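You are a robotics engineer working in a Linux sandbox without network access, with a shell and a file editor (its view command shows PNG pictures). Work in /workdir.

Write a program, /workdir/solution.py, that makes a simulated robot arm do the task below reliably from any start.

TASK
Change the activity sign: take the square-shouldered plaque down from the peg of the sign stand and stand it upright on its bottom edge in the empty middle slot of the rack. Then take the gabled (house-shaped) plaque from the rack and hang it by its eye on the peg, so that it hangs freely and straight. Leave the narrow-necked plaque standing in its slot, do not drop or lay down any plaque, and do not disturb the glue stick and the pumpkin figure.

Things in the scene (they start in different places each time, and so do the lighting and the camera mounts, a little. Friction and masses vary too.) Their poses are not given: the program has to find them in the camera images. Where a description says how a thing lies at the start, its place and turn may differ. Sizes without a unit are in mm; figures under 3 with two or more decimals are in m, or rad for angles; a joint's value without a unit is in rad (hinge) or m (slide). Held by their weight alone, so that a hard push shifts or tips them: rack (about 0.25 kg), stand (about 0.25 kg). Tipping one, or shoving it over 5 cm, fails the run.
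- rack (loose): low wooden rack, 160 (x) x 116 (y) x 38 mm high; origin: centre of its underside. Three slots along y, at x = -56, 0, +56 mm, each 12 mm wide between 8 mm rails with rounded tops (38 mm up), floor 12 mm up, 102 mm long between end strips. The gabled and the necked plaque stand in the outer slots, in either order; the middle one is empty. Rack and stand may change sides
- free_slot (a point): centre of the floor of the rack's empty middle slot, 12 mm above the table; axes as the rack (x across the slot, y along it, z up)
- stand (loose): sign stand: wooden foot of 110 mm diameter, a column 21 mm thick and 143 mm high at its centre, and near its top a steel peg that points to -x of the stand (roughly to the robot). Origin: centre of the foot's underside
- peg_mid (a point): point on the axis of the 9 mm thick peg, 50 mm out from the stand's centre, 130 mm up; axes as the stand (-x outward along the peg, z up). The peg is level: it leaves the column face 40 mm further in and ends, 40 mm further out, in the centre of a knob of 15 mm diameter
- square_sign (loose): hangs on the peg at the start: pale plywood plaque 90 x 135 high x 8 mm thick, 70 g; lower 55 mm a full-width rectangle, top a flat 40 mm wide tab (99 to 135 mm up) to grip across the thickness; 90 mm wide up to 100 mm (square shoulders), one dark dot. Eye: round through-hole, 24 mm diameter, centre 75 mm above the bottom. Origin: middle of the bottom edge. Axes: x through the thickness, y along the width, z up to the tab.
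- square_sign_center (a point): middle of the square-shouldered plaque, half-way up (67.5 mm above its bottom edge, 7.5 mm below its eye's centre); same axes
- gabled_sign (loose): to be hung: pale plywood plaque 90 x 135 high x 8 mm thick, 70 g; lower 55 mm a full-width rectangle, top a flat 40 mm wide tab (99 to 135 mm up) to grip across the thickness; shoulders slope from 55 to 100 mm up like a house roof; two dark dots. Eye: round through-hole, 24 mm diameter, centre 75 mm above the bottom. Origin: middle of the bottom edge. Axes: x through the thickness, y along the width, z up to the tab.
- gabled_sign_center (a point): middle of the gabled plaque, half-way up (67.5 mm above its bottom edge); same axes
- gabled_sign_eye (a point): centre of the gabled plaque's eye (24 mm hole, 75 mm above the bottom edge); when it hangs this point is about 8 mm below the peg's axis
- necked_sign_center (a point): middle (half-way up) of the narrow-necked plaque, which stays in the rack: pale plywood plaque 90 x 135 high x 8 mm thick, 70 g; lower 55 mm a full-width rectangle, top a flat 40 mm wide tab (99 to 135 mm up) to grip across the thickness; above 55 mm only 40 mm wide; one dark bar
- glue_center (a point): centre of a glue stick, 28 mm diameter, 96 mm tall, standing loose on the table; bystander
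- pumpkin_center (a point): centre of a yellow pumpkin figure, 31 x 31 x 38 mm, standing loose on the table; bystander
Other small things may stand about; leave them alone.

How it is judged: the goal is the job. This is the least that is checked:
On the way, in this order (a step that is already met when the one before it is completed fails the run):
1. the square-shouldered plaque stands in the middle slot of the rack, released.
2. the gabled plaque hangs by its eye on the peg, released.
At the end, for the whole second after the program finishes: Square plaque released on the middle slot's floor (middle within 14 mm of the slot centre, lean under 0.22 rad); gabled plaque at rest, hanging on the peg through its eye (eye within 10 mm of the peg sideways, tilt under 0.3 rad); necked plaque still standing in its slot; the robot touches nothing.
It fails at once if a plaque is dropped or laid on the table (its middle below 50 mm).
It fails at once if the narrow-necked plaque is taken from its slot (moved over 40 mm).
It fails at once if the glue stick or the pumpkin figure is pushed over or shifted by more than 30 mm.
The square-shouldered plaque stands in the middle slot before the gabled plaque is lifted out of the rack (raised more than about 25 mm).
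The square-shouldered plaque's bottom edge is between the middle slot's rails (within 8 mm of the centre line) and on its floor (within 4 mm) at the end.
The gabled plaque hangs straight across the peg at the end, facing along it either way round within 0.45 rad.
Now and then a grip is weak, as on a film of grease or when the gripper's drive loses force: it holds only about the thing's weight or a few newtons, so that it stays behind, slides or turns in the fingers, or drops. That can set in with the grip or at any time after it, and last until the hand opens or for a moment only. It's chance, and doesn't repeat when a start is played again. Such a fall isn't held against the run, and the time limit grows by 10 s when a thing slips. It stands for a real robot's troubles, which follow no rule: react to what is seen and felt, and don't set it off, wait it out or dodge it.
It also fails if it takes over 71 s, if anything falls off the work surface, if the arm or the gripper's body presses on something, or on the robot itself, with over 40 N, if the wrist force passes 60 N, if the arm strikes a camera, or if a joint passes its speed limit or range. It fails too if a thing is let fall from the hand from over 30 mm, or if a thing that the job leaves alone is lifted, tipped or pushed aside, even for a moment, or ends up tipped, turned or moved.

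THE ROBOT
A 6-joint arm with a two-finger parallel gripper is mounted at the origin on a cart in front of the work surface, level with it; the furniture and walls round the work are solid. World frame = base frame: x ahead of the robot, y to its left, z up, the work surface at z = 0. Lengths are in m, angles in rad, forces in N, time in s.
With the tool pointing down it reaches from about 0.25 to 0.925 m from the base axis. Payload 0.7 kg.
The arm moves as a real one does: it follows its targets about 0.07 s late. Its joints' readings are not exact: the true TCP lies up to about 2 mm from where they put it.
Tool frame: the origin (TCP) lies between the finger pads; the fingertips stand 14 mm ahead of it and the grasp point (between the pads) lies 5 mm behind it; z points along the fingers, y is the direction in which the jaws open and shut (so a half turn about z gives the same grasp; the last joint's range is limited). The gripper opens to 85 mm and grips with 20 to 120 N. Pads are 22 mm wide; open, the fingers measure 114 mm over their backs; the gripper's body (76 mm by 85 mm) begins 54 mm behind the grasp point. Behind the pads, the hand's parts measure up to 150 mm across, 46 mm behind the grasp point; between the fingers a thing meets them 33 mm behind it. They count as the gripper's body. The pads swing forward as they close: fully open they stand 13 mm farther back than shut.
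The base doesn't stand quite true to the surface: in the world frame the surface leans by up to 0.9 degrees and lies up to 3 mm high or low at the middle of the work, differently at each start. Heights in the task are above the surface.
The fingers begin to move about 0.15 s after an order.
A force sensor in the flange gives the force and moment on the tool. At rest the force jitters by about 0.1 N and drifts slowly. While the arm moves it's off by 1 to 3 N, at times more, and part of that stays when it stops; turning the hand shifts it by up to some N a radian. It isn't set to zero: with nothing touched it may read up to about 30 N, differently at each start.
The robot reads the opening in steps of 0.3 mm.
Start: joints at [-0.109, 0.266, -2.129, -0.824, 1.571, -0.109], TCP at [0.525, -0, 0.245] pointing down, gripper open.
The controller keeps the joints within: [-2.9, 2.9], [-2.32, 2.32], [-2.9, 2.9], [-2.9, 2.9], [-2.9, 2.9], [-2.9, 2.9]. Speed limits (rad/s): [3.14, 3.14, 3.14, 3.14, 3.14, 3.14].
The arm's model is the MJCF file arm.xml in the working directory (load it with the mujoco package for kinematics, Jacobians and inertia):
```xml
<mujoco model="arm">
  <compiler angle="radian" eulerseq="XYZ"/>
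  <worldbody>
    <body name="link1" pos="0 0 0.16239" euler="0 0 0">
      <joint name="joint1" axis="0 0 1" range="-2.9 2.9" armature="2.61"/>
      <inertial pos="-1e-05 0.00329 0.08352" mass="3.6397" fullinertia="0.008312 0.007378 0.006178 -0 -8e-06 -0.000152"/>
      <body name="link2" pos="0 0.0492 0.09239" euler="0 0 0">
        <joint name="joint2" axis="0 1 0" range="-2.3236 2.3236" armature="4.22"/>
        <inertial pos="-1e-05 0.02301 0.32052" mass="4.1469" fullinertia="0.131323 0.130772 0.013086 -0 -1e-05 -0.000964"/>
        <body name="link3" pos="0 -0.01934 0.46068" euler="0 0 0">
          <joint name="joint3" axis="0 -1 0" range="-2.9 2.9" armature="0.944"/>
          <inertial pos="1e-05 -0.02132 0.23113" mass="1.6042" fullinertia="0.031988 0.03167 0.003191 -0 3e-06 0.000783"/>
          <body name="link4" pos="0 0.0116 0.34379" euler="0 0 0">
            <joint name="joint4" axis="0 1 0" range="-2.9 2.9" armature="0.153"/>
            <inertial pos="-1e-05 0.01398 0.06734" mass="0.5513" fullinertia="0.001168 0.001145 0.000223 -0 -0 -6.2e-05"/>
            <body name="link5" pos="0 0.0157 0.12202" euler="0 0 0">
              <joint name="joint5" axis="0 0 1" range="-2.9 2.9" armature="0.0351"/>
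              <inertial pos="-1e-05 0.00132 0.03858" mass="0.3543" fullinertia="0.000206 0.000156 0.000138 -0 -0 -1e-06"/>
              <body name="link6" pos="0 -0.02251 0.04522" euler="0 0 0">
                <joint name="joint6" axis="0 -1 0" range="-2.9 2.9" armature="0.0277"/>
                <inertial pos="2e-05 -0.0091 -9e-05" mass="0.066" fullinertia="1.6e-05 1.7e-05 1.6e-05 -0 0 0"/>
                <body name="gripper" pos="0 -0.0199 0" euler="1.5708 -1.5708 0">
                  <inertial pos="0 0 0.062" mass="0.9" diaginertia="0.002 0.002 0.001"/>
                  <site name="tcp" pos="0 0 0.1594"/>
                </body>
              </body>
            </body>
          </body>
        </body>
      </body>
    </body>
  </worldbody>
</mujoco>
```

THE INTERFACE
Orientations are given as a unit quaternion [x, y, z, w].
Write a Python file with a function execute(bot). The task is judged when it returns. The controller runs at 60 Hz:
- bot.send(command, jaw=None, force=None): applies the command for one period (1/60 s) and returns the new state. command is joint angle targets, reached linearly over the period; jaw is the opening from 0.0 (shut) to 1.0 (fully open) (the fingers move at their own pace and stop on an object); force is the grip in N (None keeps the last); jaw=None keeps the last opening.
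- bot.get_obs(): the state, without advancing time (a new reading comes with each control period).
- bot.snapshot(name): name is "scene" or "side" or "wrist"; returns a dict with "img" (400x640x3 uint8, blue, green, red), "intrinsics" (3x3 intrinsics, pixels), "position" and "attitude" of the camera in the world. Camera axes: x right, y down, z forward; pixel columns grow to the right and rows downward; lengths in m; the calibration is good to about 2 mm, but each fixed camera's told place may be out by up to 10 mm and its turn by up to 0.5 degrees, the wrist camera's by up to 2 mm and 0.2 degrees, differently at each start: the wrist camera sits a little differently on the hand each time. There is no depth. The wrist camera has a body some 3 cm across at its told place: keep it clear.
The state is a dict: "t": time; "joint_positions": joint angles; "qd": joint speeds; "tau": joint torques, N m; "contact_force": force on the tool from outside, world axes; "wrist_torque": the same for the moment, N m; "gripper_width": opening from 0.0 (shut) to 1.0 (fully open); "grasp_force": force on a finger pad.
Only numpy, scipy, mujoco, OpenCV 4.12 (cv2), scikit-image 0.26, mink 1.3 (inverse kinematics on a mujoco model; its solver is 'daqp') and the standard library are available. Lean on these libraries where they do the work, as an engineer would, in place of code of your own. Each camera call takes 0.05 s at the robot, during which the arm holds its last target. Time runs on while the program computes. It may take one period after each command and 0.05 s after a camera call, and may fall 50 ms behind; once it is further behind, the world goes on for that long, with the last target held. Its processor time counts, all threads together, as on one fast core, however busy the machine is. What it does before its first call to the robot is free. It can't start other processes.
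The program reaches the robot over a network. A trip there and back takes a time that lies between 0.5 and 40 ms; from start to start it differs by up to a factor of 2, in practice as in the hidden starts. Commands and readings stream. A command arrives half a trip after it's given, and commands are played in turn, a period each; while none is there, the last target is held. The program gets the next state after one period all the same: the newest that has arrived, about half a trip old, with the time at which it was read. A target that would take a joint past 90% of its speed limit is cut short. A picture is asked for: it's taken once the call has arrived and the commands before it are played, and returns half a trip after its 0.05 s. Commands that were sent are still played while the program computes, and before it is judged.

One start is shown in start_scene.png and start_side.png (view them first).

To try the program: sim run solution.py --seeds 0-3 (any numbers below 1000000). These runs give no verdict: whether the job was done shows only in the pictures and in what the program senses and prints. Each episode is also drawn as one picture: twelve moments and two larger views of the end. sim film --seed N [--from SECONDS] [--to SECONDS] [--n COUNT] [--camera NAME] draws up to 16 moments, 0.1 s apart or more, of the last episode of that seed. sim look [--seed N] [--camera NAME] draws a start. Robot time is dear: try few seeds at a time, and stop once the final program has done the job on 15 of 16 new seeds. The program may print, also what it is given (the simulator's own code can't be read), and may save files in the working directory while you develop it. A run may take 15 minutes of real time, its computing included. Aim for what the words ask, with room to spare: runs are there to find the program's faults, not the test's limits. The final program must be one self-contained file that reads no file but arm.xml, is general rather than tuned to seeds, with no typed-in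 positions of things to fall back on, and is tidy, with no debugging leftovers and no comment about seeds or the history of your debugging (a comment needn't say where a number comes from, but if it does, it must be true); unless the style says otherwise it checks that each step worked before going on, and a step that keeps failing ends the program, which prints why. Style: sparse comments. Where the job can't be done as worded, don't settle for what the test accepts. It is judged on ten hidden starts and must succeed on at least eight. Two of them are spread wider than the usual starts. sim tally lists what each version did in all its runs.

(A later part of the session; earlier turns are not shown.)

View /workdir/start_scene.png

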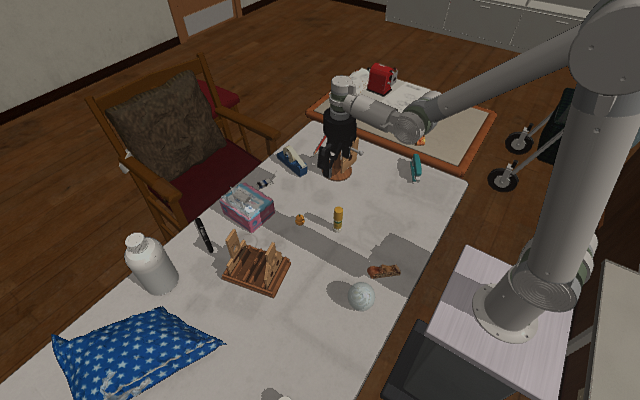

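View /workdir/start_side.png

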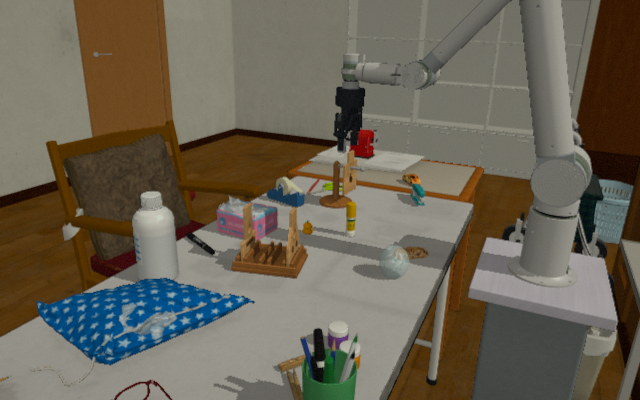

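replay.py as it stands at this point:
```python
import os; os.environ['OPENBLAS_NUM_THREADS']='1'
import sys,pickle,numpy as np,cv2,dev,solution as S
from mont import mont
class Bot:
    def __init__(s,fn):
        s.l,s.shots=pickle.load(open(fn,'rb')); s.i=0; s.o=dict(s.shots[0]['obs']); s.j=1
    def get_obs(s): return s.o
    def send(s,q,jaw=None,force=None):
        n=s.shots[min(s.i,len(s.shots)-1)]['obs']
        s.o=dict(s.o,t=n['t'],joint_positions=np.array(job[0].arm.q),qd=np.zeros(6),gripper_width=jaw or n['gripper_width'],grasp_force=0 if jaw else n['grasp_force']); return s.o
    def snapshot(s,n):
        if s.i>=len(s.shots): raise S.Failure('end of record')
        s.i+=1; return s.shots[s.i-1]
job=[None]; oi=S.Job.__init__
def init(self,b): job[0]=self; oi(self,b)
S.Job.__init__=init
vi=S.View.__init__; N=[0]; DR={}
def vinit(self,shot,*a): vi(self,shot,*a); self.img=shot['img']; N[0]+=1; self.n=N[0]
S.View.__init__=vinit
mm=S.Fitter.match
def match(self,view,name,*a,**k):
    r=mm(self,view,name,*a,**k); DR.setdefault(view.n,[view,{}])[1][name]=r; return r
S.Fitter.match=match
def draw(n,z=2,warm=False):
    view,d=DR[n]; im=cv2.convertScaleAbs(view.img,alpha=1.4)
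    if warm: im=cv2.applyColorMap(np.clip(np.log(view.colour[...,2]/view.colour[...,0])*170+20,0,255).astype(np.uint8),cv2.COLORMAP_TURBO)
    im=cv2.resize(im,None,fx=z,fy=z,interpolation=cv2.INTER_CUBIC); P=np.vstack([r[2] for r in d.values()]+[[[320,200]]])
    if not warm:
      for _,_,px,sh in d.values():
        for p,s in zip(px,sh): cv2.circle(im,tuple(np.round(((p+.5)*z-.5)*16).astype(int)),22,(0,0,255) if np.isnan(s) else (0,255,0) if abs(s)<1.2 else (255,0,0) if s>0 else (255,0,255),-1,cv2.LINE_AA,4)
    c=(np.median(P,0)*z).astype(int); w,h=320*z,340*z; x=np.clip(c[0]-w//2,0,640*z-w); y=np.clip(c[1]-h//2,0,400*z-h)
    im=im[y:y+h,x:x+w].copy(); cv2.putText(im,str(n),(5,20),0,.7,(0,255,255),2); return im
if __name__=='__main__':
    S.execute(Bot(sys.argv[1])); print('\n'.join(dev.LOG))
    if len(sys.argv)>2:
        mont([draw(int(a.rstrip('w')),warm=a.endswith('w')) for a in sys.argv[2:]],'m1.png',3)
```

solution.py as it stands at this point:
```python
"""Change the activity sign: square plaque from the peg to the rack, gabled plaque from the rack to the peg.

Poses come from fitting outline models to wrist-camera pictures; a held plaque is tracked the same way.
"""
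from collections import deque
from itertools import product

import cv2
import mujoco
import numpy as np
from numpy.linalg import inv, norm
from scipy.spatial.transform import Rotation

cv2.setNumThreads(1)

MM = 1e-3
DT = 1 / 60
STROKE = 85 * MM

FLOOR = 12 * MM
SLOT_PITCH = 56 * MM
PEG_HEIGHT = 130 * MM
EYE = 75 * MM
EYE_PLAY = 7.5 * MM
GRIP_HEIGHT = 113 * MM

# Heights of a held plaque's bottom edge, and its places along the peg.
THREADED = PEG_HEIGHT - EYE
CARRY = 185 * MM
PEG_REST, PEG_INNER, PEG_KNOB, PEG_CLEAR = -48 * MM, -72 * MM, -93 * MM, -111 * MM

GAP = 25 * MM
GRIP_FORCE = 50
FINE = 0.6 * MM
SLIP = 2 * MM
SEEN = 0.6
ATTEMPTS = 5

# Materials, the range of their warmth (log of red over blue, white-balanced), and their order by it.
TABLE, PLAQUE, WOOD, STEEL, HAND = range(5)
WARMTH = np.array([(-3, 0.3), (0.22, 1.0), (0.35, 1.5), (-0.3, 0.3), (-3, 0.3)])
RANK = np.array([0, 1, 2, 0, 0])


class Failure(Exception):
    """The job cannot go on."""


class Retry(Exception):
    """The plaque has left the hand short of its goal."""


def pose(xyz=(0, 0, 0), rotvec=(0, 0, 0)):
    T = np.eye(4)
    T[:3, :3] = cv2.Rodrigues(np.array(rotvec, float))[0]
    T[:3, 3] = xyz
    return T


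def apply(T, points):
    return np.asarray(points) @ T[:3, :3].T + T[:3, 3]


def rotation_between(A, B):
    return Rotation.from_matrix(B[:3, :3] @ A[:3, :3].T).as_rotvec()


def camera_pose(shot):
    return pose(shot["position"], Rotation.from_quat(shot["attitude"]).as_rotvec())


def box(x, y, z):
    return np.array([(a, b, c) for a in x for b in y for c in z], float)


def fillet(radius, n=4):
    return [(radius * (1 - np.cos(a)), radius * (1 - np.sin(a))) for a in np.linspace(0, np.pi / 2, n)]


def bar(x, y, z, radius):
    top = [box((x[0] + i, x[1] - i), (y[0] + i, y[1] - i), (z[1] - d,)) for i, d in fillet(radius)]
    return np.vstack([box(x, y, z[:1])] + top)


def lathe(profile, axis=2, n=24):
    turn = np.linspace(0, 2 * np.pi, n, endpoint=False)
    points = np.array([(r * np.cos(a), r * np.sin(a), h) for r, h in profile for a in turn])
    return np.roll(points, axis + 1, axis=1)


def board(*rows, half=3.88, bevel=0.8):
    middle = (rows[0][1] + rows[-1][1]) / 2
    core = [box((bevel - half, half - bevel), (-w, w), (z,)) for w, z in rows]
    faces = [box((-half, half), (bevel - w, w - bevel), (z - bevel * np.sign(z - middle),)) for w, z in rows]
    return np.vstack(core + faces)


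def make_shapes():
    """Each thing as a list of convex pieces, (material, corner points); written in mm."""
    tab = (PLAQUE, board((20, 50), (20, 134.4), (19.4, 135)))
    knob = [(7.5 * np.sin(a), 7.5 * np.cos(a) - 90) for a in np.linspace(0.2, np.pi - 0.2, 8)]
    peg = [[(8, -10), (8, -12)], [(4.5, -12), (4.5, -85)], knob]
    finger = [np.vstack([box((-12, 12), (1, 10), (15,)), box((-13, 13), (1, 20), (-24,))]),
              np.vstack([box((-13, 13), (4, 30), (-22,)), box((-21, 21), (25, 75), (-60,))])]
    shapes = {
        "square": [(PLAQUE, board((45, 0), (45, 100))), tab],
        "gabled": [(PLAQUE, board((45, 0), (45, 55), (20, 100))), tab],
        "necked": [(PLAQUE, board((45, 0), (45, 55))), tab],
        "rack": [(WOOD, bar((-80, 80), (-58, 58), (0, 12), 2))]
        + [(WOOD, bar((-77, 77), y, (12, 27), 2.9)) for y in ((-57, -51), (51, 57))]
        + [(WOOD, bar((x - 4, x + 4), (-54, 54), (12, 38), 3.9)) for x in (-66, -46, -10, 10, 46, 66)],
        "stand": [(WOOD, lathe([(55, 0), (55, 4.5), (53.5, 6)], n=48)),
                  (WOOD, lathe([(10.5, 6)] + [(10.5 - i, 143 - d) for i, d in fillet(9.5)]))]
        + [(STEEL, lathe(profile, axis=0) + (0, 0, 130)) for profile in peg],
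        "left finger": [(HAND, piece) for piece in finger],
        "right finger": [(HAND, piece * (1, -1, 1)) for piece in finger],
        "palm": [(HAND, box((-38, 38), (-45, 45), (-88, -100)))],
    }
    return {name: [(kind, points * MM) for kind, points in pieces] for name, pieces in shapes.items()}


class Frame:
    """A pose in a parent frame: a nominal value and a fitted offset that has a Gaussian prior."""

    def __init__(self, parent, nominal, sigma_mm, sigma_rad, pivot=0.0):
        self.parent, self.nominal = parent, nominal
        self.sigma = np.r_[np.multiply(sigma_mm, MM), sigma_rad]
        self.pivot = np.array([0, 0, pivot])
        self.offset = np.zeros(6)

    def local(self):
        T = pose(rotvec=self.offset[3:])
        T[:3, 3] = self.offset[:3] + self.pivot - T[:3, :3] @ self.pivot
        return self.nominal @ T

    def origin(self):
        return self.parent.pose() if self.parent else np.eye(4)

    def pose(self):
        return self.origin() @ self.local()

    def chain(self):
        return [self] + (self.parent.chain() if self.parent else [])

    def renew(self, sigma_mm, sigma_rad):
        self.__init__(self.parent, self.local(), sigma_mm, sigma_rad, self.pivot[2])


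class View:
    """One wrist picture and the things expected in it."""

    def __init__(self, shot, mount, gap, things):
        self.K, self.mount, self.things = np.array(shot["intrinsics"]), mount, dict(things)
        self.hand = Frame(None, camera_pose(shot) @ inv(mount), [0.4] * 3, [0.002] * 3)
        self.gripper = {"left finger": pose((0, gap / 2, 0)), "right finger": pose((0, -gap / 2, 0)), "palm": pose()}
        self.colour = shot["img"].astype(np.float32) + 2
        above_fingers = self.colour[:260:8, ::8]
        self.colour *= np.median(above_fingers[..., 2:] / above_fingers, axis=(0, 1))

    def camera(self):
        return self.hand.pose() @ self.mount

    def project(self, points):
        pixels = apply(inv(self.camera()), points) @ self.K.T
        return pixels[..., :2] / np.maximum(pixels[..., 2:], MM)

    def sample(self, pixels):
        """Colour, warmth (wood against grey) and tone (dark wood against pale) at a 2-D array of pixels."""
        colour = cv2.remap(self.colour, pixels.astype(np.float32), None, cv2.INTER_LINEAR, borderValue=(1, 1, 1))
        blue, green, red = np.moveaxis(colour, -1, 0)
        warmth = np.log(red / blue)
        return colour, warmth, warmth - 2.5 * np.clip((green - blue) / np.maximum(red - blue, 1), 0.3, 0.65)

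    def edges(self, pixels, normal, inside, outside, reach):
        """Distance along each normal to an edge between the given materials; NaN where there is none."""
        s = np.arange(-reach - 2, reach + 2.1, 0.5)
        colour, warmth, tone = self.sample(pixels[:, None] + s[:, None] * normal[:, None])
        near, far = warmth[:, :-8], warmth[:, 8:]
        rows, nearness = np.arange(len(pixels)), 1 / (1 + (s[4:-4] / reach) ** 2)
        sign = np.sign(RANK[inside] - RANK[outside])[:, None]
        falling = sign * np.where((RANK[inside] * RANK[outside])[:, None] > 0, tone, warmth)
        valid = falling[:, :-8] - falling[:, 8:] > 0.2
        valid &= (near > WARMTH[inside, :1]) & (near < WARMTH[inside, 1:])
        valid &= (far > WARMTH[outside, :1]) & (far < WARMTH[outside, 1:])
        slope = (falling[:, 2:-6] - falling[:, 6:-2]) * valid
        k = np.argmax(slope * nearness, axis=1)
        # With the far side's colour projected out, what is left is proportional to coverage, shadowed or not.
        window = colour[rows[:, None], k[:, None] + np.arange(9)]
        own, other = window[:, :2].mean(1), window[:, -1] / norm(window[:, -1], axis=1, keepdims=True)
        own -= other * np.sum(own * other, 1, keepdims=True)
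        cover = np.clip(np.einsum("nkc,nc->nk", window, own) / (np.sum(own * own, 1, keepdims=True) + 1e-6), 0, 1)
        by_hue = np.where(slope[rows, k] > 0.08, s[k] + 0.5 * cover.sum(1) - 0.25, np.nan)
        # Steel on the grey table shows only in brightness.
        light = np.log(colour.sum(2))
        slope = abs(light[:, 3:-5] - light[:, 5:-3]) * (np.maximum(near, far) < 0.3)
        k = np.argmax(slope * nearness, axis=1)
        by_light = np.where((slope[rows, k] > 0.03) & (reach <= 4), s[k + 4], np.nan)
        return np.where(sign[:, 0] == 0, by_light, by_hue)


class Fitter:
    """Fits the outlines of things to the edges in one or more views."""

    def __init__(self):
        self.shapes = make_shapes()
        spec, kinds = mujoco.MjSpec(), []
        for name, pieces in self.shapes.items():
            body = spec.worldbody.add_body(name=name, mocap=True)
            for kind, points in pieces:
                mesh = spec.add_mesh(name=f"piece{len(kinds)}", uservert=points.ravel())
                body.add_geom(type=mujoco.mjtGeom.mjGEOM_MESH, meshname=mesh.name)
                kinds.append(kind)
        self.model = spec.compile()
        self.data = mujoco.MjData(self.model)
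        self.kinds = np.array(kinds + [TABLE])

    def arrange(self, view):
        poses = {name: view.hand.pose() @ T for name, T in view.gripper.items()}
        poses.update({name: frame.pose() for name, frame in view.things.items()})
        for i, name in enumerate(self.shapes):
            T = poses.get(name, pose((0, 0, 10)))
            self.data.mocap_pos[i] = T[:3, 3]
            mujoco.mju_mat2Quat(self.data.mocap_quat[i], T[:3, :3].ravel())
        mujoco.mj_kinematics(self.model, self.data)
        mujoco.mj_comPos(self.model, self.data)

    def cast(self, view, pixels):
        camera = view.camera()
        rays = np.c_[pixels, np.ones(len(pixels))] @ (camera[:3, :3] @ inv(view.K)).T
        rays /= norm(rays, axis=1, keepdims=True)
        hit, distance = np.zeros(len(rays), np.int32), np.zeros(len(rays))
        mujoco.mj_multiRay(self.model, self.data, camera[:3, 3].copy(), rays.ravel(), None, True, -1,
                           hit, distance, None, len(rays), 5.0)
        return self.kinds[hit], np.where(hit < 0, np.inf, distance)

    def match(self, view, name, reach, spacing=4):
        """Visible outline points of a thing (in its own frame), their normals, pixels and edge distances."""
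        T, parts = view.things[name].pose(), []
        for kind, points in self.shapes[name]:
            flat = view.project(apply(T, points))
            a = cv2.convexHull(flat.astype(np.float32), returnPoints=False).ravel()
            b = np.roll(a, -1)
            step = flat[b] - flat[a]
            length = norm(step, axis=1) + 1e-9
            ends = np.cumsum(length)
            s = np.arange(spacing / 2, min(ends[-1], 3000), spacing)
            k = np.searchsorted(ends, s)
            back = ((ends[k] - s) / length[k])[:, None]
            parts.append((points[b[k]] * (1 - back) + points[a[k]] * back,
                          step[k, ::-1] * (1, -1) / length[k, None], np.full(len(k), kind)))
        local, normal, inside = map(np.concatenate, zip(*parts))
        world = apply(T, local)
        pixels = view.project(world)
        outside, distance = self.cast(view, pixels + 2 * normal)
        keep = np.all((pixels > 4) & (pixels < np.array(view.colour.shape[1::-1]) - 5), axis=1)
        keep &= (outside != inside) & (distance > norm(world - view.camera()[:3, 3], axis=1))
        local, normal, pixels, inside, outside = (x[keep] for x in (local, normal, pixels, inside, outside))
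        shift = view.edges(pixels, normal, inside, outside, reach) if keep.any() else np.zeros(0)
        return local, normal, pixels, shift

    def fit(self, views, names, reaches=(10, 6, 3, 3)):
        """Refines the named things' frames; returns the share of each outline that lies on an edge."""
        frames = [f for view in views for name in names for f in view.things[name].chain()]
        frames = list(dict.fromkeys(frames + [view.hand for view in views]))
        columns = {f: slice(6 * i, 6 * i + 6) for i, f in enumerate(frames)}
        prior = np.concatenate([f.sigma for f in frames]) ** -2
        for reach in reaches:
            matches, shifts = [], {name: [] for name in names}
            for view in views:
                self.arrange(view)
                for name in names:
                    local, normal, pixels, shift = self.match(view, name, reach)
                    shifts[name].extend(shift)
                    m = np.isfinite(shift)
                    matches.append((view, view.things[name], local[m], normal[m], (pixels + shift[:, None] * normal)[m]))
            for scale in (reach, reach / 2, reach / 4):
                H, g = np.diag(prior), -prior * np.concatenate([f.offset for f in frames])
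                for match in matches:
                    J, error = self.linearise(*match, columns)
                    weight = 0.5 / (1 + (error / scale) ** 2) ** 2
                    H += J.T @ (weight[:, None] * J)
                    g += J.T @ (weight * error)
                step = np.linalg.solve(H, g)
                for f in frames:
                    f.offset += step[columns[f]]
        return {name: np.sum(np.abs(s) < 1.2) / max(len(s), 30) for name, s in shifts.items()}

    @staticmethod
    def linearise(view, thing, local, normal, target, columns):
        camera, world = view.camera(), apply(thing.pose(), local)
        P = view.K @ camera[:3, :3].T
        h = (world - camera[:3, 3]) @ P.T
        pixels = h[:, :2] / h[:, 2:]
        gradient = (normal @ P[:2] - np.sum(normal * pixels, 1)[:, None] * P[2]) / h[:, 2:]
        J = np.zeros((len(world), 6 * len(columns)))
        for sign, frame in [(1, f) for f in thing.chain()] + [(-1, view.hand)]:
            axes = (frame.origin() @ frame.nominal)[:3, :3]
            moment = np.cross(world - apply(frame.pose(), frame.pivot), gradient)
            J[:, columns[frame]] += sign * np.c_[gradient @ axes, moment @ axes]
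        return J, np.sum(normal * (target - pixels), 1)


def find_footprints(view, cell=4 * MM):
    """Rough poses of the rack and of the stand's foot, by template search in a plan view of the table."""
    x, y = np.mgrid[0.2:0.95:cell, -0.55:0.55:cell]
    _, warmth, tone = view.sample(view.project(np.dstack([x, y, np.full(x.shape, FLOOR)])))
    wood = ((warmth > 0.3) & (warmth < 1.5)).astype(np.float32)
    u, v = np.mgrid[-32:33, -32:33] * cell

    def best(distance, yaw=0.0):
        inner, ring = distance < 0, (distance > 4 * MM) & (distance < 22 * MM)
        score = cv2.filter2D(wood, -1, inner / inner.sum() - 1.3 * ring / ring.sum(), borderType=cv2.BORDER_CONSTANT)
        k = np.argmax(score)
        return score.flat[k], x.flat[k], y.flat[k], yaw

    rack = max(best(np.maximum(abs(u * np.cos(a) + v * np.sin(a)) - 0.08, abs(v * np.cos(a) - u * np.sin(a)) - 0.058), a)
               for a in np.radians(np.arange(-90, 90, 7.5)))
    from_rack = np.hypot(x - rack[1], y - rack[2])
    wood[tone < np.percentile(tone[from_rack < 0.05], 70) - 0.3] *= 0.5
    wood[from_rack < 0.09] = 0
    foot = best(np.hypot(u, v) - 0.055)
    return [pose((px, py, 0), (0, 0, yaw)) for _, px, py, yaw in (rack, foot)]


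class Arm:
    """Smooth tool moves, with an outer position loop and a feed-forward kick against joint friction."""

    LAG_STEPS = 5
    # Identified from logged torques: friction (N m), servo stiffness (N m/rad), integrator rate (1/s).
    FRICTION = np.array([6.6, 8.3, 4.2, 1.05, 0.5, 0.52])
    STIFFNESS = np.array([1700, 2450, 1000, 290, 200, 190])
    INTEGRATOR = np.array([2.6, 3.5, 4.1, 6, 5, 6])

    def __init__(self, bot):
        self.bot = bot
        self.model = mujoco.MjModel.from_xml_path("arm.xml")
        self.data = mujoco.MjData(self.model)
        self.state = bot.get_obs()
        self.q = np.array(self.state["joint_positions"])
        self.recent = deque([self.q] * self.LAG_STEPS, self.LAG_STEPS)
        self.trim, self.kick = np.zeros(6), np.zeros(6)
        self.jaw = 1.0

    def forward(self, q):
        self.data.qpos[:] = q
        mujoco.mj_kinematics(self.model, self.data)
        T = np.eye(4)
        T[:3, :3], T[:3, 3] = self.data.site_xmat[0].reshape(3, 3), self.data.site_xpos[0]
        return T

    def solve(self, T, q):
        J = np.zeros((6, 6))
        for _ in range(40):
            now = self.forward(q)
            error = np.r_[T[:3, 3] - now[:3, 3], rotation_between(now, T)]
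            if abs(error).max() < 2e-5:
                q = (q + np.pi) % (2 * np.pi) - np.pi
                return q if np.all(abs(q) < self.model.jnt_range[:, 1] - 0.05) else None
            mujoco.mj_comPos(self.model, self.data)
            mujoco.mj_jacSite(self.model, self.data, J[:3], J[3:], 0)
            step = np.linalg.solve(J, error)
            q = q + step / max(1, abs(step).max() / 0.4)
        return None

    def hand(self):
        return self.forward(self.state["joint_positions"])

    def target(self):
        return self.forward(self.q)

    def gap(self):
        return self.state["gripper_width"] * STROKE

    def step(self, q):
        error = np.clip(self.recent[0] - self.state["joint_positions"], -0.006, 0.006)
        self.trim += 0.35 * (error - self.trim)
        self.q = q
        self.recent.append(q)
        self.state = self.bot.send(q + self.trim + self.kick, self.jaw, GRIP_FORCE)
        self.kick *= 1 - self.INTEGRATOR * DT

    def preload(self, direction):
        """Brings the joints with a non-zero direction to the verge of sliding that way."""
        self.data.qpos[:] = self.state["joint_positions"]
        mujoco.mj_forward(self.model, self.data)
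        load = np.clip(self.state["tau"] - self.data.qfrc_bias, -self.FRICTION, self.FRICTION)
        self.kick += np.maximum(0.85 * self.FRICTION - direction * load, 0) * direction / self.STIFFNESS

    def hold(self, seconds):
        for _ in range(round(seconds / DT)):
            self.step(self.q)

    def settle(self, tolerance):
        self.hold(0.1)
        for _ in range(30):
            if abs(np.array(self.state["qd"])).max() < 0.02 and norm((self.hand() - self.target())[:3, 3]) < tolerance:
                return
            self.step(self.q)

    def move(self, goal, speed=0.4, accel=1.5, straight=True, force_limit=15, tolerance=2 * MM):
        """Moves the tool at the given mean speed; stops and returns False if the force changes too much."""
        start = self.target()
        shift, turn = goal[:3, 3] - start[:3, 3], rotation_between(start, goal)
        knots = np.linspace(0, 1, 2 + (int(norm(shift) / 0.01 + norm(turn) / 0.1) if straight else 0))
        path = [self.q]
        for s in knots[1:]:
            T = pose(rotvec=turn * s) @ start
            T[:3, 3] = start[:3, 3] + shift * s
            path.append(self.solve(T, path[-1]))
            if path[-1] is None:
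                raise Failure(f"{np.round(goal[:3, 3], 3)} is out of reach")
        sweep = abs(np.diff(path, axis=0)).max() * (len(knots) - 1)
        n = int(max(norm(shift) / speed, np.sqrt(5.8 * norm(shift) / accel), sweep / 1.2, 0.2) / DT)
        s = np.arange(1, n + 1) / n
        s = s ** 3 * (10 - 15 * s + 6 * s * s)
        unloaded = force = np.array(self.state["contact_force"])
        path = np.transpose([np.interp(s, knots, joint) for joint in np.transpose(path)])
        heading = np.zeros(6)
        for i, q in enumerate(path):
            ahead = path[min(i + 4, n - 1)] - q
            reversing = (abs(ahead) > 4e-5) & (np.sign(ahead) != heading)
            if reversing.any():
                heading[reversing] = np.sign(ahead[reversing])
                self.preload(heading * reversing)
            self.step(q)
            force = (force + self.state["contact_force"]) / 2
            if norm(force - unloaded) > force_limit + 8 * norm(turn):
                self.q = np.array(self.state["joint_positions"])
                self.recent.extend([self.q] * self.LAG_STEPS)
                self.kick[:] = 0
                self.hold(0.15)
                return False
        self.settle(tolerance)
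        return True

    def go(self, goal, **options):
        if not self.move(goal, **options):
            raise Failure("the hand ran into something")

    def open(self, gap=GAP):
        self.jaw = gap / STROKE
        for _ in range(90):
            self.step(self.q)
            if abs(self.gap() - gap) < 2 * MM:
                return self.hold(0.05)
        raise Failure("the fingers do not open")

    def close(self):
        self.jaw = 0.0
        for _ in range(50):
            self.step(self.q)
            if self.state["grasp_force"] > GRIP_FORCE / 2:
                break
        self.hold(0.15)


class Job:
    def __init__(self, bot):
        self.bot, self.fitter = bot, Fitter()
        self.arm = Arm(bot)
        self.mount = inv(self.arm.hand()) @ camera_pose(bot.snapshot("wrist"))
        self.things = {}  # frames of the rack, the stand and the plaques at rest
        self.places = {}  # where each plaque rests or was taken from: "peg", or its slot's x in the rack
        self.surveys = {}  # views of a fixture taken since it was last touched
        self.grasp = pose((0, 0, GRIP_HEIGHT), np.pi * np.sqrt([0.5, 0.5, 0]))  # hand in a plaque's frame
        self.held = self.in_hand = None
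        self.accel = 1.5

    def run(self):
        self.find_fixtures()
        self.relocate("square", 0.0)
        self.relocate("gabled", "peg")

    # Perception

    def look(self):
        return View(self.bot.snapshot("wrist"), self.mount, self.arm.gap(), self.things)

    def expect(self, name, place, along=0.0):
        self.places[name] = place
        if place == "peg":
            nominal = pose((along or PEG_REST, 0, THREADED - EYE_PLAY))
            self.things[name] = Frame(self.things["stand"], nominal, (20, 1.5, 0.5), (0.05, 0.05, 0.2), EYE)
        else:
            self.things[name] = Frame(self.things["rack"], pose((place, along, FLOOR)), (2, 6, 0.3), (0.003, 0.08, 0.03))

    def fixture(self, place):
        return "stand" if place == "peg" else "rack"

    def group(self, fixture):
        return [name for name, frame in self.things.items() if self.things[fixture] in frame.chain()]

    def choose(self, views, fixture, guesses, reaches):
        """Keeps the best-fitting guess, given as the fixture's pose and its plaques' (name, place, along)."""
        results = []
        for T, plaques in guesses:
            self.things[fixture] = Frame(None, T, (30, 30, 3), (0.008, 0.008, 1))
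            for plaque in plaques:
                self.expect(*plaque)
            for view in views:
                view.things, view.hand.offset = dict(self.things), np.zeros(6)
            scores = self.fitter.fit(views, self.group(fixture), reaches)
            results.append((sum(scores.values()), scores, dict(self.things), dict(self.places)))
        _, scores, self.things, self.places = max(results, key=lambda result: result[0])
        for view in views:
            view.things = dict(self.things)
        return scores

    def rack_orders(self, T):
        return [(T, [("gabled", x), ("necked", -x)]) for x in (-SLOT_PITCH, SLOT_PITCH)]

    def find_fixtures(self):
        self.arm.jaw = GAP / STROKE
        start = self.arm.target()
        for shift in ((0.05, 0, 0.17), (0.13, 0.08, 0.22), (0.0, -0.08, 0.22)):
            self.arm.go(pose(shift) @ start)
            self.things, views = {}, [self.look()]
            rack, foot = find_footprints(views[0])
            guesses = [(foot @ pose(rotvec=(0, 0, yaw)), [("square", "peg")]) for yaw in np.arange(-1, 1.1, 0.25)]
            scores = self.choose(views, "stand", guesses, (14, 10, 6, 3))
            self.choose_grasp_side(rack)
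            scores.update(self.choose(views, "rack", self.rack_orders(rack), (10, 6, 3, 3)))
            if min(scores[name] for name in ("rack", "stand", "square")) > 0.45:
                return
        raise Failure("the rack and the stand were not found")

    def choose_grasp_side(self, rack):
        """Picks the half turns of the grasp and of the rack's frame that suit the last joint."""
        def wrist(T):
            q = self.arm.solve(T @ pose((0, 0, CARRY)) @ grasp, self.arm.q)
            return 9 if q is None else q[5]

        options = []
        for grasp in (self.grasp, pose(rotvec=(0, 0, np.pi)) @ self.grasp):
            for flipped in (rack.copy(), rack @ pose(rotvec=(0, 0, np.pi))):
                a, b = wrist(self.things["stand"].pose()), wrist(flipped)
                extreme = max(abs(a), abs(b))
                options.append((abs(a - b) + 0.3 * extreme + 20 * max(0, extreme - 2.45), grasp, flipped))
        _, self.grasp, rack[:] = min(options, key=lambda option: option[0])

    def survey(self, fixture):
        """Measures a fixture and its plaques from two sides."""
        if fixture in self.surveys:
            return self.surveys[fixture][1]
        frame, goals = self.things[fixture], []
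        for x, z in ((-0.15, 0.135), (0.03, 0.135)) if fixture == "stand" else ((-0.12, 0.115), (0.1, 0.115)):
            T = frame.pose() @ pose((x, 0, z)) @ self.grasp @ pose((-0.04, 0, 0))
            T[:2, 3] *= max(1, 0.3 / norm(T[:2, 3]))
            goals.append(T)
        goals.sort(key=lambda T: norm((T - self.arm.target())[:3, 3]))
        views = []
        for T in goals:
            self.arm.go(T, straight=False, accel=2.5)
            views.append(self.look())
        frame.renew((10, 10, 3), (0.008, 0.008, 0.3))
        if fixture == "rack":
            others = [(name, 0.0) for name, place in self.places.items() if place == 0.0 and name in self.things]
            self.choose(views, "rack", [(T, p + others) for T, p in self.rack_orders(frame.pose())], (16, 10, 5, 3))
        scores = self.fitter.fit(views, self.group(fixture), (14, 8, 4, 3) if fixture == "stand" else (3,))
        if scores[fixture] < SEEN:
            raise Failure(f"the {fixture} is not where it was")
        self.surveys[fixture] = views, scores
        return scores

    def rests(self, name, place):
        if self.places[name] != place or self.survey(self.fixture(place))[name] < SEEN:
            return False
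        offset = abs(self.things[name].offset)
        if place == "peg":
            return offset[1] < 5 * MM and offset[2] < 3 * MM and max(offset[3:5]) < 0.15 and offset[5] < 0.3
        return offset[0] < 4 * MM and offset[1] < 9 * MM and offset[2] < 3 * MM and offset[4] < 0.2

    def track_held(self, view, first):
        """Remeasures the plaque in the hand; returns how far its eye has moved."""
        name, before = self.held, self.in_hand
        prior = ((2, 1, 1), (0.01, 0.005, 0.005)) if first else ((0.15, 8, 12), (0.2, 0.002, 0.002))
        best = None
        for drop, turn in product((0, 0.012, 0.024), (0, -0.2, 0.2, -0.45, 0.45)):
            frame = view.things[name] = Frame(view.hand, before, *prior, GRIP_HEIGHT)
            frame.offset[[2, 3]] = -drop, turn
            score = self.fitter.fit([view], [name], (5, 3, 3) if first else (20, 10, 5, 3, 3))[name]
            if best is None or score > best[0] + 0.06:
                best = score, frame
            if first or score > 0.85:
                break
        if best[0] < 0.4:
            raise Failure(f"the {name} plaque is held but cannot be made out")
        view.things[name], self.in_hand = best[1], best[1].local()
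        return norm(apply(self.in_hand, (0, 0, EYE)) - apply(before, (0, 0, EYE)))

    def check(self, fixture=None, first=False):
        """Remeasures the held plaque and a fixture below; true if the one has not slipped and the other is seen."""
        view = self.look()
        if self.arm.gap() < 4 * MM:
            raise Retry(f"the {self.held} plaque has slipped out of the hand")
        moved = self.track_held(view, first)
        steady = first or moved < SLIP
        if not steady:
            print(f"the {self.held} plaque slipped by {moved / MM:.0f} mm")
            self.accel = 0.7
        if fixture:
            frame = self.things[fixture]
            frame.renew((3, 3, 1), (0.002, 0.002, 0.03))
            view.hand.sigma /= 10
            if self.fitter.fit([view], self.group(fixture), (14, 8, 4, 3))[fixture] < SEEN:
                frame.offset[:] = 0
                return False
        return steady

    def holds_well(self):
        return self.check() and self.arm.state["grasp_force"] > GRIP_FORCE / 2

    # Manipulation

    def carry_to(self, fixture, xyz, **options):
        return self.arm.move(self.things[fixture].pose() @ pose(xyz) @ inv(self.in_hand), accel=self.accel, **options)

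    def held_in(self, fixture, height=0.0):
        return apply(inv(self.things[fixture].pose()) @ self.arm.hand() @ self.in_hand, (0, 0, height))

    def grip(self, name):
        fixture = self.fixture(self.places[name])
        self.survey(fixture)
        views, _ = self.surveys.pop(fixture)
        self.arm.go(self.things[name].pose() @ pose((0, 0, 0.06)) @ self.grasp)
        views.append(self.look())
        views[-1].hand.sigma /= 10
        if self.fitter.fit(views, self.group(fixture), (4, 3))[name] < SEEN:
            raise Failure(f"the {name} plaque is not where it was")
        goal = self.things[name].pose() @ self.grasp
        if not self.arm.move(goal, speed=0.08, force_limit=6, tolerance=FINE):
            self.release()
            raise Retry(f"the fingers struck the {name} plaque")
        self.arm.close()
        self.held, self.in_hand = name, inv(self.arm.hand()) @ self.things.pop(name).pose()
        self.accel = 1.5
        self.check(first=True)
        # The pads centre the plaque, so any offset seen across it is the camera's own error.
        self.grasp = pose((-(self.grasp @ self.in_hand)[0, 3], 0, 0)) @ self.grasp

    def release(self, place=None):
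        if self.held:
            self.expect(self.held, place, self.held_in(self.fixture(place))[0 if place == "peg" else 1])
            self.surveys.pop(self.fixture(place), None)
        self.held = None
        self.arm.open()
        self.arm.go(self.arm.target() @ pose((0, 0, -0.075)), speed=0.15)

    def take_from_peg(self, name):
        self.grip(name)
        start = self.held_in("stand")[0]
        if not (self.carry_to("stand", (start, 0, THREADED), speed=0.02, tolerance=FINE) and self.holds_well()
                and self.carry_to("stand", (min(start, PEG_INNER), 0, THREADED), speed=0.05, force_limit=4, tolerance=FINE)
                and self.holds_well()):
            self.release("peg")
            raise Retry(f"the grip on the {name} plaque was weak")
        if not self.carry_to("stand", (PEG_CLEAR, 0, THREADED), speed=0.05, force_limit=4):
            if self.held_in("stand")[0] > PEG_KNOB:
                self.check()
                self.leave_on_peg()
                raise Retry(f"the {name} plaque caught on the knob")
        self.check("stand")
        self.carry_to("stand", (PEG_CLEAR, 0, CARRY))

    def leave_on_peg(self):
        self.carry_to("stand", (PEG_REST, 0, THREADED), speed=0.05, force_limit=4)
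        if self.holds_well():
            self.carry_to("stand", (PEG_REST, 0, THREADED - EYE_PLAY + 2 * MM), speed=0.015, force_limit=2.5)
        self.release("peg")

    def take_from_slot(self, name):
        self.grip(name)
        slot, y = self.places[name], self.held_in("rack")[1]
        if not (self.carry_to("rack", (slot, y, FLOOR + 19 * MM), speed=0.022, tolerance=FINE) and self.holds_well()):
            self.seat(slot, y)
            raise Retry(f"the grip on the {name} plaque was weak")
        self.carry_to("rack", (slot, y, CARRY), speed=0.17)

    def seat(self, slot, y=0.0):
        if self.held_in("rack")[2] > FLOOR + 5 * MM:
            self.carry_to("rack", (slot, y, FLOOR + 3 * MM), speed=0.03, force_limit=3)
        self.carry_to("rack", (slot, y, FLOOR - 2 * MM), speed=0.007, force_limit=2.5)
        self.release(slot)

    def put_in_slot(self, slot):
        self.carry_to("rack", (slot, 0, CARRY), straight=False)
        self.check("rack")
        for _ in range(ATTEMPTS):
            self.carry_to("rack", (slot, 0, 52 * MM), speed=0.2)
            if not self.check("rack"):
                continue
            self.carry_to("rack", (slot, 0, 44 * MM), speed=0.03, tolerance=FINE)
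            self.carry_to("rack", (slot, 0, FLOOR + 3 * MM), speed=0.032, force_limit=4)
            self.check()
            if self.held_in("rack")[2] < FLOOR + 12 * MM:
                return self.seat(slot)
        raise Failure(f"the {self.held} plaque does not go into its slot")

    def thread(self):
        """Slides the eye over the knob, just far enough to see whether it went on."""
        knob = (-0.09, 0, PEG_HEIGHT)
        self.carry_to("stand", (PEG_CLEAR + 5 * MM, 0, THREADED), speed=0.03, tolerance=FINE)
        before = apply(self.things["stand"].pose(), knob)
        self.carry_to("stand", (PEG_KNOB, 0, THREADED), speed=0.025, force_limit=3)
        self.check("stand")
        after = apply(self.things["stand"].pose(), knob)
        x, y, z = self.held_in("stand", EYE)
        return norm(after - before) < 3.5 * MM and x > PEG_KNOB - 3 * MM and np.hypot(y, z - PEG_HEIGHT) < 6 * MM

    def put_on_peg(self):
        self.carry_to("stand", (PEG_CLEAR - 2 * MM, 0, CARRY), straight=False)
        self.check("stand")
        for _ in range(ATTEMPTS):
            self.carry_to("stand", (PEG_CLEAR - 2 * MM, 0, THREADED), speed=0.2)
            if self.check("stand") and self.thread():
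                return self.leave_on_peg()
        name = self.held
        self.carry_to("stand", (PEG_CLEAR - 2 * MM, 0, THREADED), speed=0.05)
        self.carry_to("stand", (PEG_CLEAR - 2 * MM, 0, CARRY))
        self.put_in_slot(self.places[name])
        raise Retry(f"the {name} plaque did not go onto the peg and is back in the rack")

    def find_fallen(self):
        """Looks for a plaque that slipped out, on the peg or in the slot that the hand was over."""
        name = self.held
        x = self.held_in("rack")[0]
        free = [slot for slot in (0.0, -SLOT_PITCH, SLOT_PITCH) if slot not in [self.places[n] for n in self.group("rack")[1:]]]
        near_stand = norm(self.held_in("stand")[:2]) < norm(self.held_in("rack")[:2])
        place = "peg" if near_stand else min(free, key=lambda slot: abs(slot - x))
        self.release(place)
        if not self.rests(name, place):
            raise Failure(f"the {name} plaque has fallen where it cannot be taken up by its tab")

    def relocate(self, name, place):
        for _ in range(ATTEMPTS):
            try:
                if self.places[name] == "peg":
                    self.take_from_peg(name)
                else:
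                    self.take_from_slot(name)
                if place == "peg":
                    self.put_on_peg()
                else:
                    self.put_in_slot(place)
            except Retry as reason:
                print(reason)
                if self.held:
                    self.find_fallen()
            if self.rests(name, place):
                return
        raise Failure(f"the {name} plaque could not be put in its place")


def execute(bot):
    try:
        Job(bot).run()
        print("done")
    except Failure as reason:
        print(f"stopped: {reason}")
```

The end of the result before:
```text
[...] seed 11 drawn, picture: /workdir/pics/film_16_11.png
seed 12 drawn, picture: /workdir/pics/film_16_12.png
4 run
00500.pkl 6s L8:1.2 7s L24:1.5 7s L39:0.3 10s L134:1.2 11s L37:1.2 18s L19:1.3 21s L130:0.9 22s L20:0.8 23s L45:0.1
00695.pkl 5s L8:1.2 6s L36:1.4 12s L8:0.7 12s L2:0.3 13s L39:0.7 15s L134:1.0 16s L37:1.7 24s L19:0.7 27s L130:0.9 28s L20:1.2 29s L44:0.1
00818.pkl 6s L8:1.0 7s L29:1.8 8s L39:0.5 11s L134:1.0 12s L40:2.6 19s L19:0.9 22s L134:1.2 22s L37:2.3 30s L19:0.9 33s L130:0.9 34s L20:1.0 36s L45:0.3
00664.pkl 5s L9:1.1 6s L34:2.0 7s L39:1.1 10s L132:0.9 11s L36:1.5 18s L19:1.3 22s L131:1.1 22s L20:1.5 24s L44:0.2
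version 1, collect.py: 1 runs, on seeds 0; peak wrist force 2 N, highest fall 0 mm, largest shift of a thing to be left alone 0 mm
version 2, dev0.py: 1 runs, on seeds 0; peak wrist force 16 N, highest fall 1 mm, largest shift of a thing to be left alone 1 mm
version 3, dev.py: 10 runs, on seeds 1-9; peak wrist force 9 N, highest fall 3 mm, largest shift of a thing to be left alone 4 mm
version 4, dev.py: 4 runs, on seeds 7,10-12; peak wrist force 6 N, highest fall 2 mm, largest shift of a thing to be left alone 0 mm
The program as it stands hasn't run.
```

```bash
cd /workdir; sed -i 's/    r=mm(self,view,name,\*a,\*\*k); DR/    r=mm(self,view,name,*a,**k); DR/' replay.py; python - <<'E'
s=open('replay.py').read()
s=s.replace("def draw(","""th=S.Job.track_held
def track(self,view,first):
    r=th(self,view,first); self.fitter.arrange(view); self.fitter.match(view,self.held,3); return r
S.Job.track_held=track
sv=S.Job.survey
def draw(""")
open('replay.py','w').write(s)
E
python replay.py data/r_1799218400695.pkl 6 7 7w >/dev/null; cp m1.png m3.png; python replay.py data/r_1799218400818.pkl 11 12 13 | grep -m1 "survey ('rack"; python -c "
import cv2,numpy as np; cv2.imwrite('m1.png',np.vstack([cv2.imread('m3.png'),cv2.imread('m1.png')]))"
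```

View /workdir/m1.png

```text
 16.8 survey ('rack',) {'rac': 0.96, 'gab': 0.96, 'nec': 1.0, 'squ': 0.58} rack[  0.8  -0.1  -0.2  -6.  -11.5   0.8] gabled[-0.2  1.4  0.3 -0.5  3.1  1.3] necked[-0.1 -1.   0.  -0.4 -0.8 -1.4] square[ 0.2  0.   0.   0.1 31.  -0.8]
```

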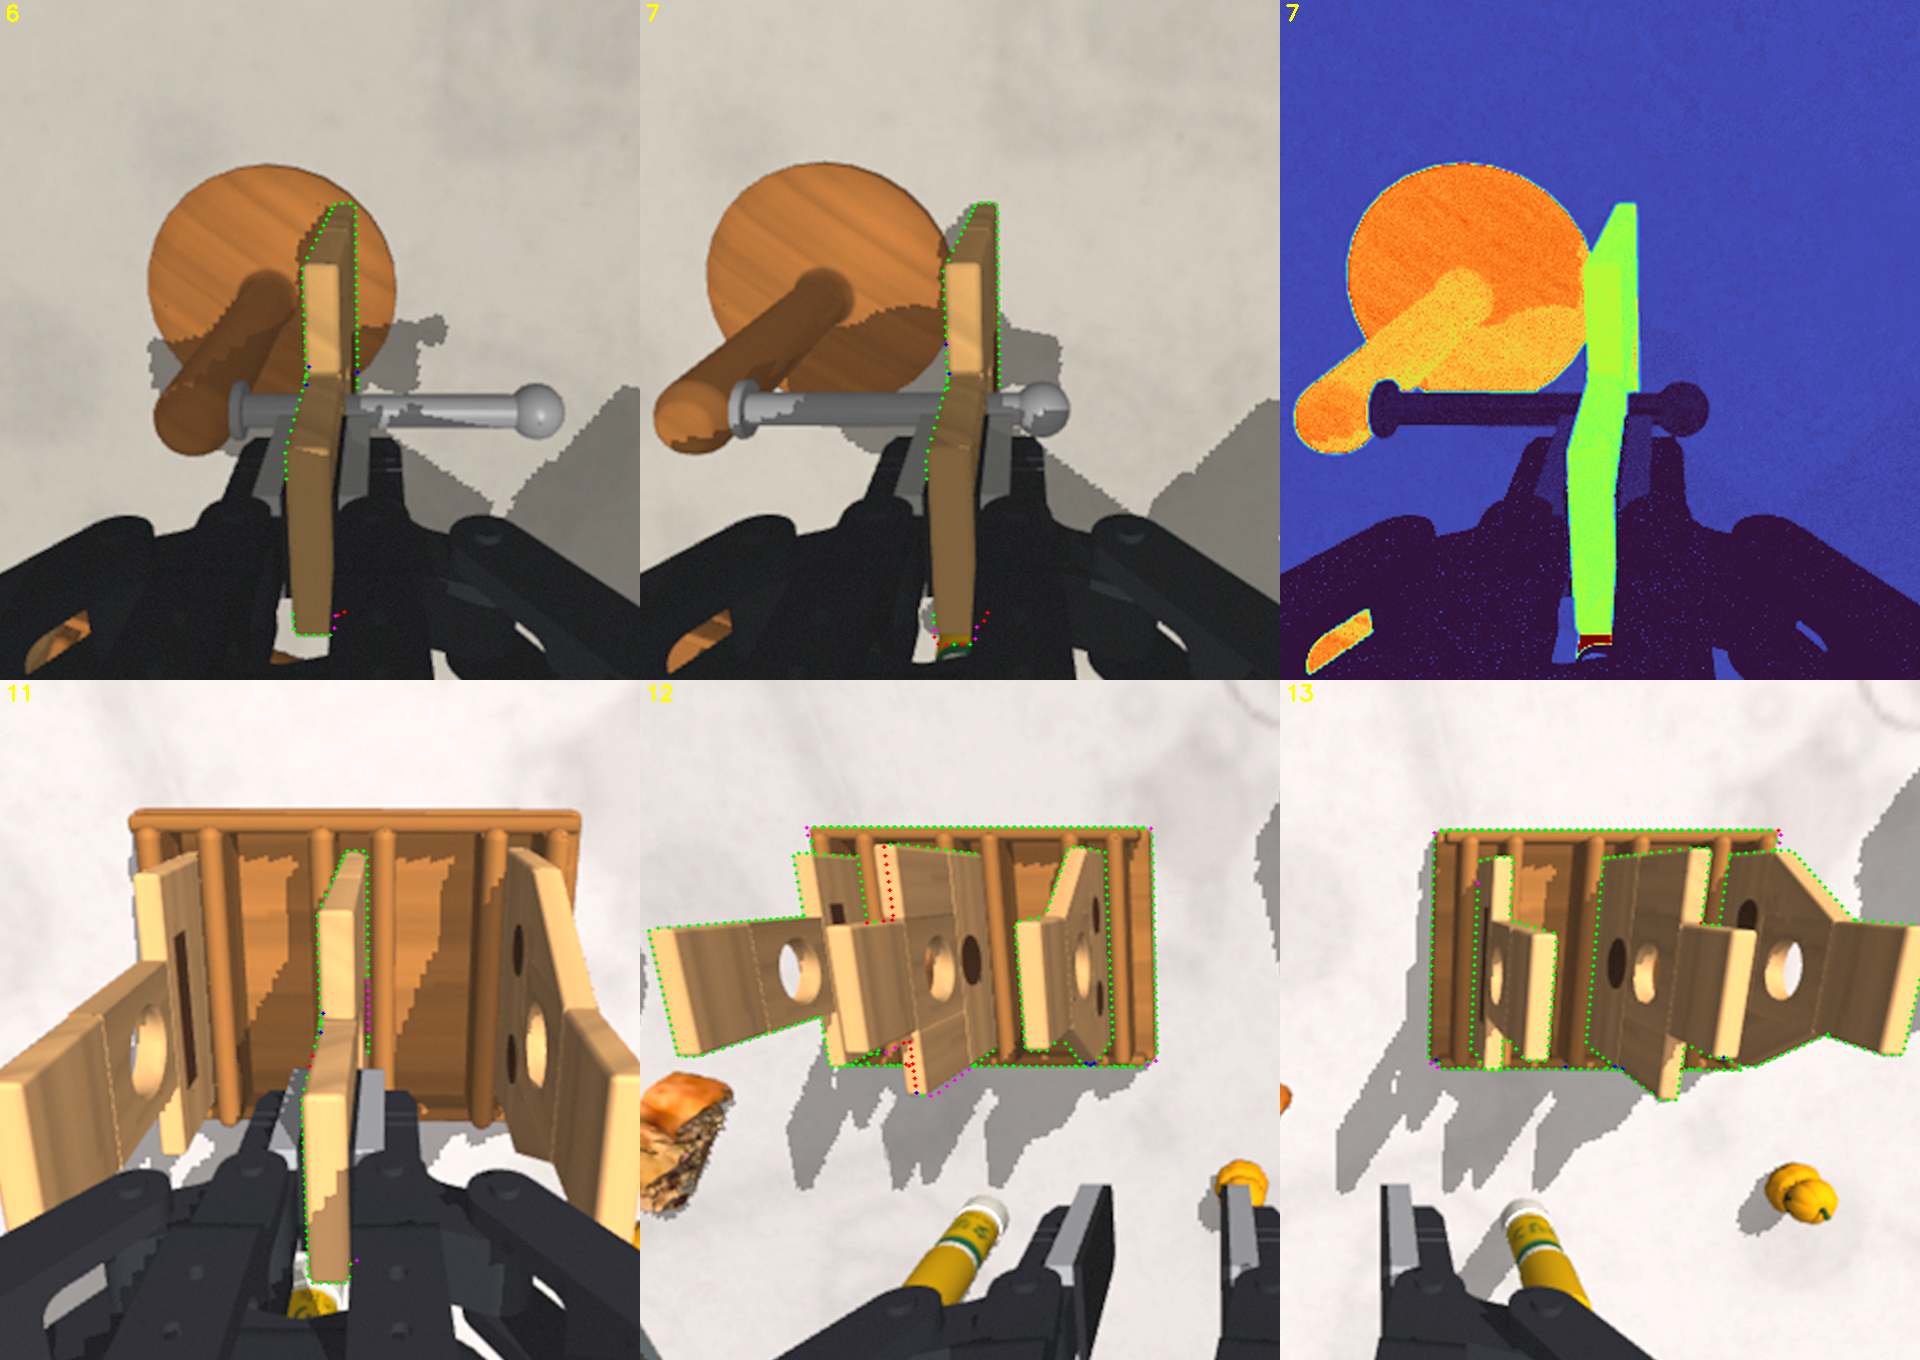

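```bash
cd /workdir; python - <<'E'
s=open('solution.py').read()
def rep(a,b):
    global s
    assert s.count(a)==1,(s.count(a),a)
    s=s.replace(a,b)
def between(a,b,new):
    global s
    i=s.index(a); j=s.index(b,i); s=s[:i]+new+s[j:]
rep("STEEL, HAND = range(5)","STEEL, HAND, CREASE = range(6)")
rep("(-0.3, 0.3), (-3, 0.3)])\nRANK = np.array([0, 1, 2, 0, 0])","""(-0.3, 0.3), (-3, 0.3), (0.22, 1.0)])
RANK = np.array([0, 1, 2, 0, 0, 1])
# Corners of a plaque's profile, (y, z) in mm, that show as lines across its edge when it is held.
CREASES = {"square": [(44.8, 99.8), (20, 100), (19.8, 134.8)], "gabled": [(45, 55), (20, 100), (19.8, 134.8)]}""")
rep("def __init__(self, shot, mount, gap, things):","def __init__(self, shot, mount, jaws, things):")
rep('''{"left finger": pose((0, gap / 2, 0)), "right finger": pose((0, -gap / 2, 0)), "palm": pose()}''','''{"left finger": pose((0, jaws[1], 0)), "right finger": pose((0, jaws[0], 0)), "palm": pose()}''')
rep('''        return View(self.bot.snapshot("wrist"), self.mount, self.arm.gap(), self.things)''','''        jaws = inv(self.grasp)[1, 3] + np.array([-0.5, 0.5]) * self.arm.gap()
        return View(self.bot.snapshot("wrist"), self.mount, jaws, self.things)''')
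rep("box((-12, 12), (1, 10), (15,)), box((-13, 13), (1, 20), (-24,))","box((-12, 12), (1.5, 10), (15,)), box((-13, 13), (1.5, 20), (-23,))")
rep('''        # Steel on the grey table shows only in brightness.''','''        # Creases, and steel on the grey table, show only in brightness.''')
rep("(np.maximum(near, far) < 0.3)","(np.maximum(near, far) < WARMTH[inside, 1:])")
rep("(reach <= 4)","(reach <= 5)")
rep('''        local, normal, inside = map(np.concatenate, zip(*parts))
''','''        if view.things[name].parent is view.hand:
            points = np.array([(x, side * y, z) for y, z in CREASES[name] for side in (-1, 1) for x in (-2, -0.7, 0.7, 2)]) * MM
            step = view.project(apply(T, points + (MM, 0, 0))) - view.project(apply(T, points))
            parts.append((points, step[:, ::-1] * (1, -1) / norm(step, axis=1, keepdims=True), np.full(len(points), CREASE)))
        local, normal, inside = map(np.concatenate, zip(*parts))
''')
rep('''        keep &= (outside != inside) & (distance > norm(world - view.camera()[:3, 3], axis=1))
''','''        behind = distance - norm(world - view.camera()[:3, 3], axis=1)
        keep &= np.where(inside == CREASE, (outside == PLAQUE) & (behind > -8 * MM), (outside != inside) & (behind > 0))
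''')
rep("np.sum(np.abs(s) < 1.2) / max(len(s), 30)","np.nansum(1 / (1 + (np.array(s) / 1.2) ** 4)) / max(len(s), 30)")
between("        prior = ((2, 1, 1)","        if best[0] < 0.4:",'''        prior = ((2, 1, 1), (0.01, 0.005, 0.005)) if first else ((0.15, 8, 12), (0.2, 0.002, 0.002))
        guesses = [(0, 0, (5, 3, 3) if first else (3, 3, 3))]
        if not first:
            guesses += [(drop, turn, (20, 10, 5, 3, 3))
                        for drop, turn in product((0, 0.012, 0.024), (0, -0.2, 0.2, -0.45, 0.45))]
        best = -1, None
        for i, (drop, turn, reaches) in enumerate(guesses):
            frame = view.things[name] = Frame(view.hand, before, *prior, GRIP_HEIGHT)
            frame.offset[[2, 3]] = -drop, turn
            score = self.fitter.fit([view], [name], reaches)[name]
            if score > best[0] + 0.04:
                best = score, frame
            if i > 0 and best[0] > 0.8:
                break
''')
between("    def rests(","        offset = abs(",'''    def rests(self, name, place):
        if self.places[name] != place:
            return False
        fixture = self.fixture(place)
        if self.survey(fixture)[name] < 0.75:  # it may still have been rocking
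            del self.surveys[fixture]
        if self.survey(fixture)[name] < SEEN:
            return False
''')
rep('''raise Failure(f"the {name} plaque is not where it was")''','''raise Retry(f"the {name} plaque is not where it was")''')
rep('''    """The plaque has left the hand short of its goal."""''','''    """A transfer broke off but can be tried again."""''')
between("    def open(self","    def close(",'''    def open(self):
        """Opens a little first, so that the pads steady a plaque while it settles."""
        for gap, wait in ((11 * MM, 0.2), (GAP, 0.05)):
            self.jaw = gap / STROKE
            for _ in range(90):
                self.step(self.q)
                if self.gap() > gap - 1.5 * MM:
                    break
            else:
                raise Failure("the fingers do not open")
            self.hold(wait)

''')
rep('''            self.release()
            raise Retry(f"the fingers struck''','''            self.withdraw()
            raise Retry(f"the fingers struck''')
between("    def release(","    def take_from_peg",'''    def withdraw(self):
        self.arm.go(self.arm.target() @ pose((0, 0, -0.075)), speed=0.15)

    def release(self, place):
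        fixture = self.fixture(place)
        self.expect(self.held, place, self.held_in(fixture)[0 if place == "peg" else 1])
        self.surveys.pop(fixture, None)
        self.held = None
        self.arm.open()
        self.withdraw()

''')
open('solution.py','w').write(s)
E
cat > t8.py <<'E'
from replay import *
import glob,time
np.set_printoptions(precision=2)
rng=np.random.default_rng(0); nom=[]; rows=[]; th0=S.Job.track_held; ref={}; cres=[]
def track(self,view,first):
    r=th0(self,view,first); good=self.in_hand.copy(); keep=view.things[self.held]
    if first: ref[0]=good; return r
    sc=dev.last[0]; e=S.apply(np.linalg.inv(ref[0])@good,(0,0,.075))*1e3-(0,0,75); nom.append((*e,list(sc.values())[0]))
    loc,n,px,sh=DR[view.n][1][self.held]
    for a,b,c in zip(loc,n,sh):
        if abs(abs(a[0])-.0007)<1e-6: cres.append((self.held,round(a[1]*1e3),round(a[2]*1e3),c*np.sign(b[1])))
    if len(sys.argv)>1:
        dy,dz,dt=rng.normal(0,.003),rng.uniform(-.002,.022),rng.normal(0,.12)*rng.integers(2)
        self.in_hand=good@S.pose((0,dy,.113+dz),(dt,0,0))@S.pose((0,0,-.113)); t=time.time(); th0(self,view,False)
        e=S.apply(np.linalg.inv(good)@self.in_hand,(0,0,.075))*1e3-(0,0,75); rows.append((np.linalg.norm(e),dy*1e3,dz*1e3,dt,time.time()-t))
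        self.in_hand=good; view.things[self.held]=keep
    return r
S.Job.track_held=track
for fn in open('recs.txt').read().split(): S.execute(Bot(fn))
nom=np.array(nom); print('nominal n',len(nom),'mean',nom.mean(0),'max',abs(nom).max(0),'minscore',np.sort(nom[:,3])[:5])
for k in sorted({c[:3] for c in cres}):
    v=np.array([c[3] for c in cres if c[:3]==k]); print(k,len(v),np.isnan(v).mean().round(2),np.nanpercentile(v,[10,25,50,75,90]))
if rows: r=np.array(rows); print(np.percentile(r[:,0],[50,90,97]),r[:,4].mean(),r[:,4].max()); print(r[r[:,0]>1.5])
E
grep -o 'data/r_.*pkl' log2.txt > recs.txt; python t8.py x
```

```text
done
stopped: the square plaque is held but cannot be made out
stopped: the gabled plaque is held but cannot be made out
done
nominal n 32 mean [-0.01  0.05  0.3   0.89] max [0.12 0.39 1.13 0.97] minscore [0.36 0.43 0.81 0.83 0.86]
('gabled', -45, 55) 10 0.0 [-0.5 -0.5  0.   0.   0. ]
('gabled', -20, 100) 10 0.0 [-0.5  0.   0.   0.5  0.6]
('gabled', -20, 135) 24 0.0 [-0.5 -0.5 -0.   0.   0.5]
('gabled', 20, 100) 14 0.0 [-0.35  0.12  1.    1.    1.  ]
('gabled', 20, 135) 14 0.0 [-0.5 -0.5 -0.  -0.  -0. ]
('gabled', 45, 55) 14 0.0 [-1.   -0.88 -0.5  -0.12  0.5 ]
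('square', -45, 100) 16 0.0 [-0.5 -0.5  0.   0.   0. ]
('square', -20, 100) 16 0.0 [-0.75 -0.5  -0.5  -0.38  0.  ]
('square', -20, 135) 40 0.1 [-0.5 -0.  -0.   0.   0.5]
('square', 20, 100) 24 0.0 [-1.   -1.   -0.5   0.    0.35]
('square', 20, 135) 24 0.0 [-0.5 -0.  -0.   0.  -0. ]
('square', 45, 0) 1 0.0 [0.01 0.01 0.01 0.01 0.01]
('square', 45, 100) 24 0.0 [-0.5 -0.  -0.   0.  -0. ]
[0.09 0.21 0.46] 0.02510353922843933 0.1550443172454834
[]
```

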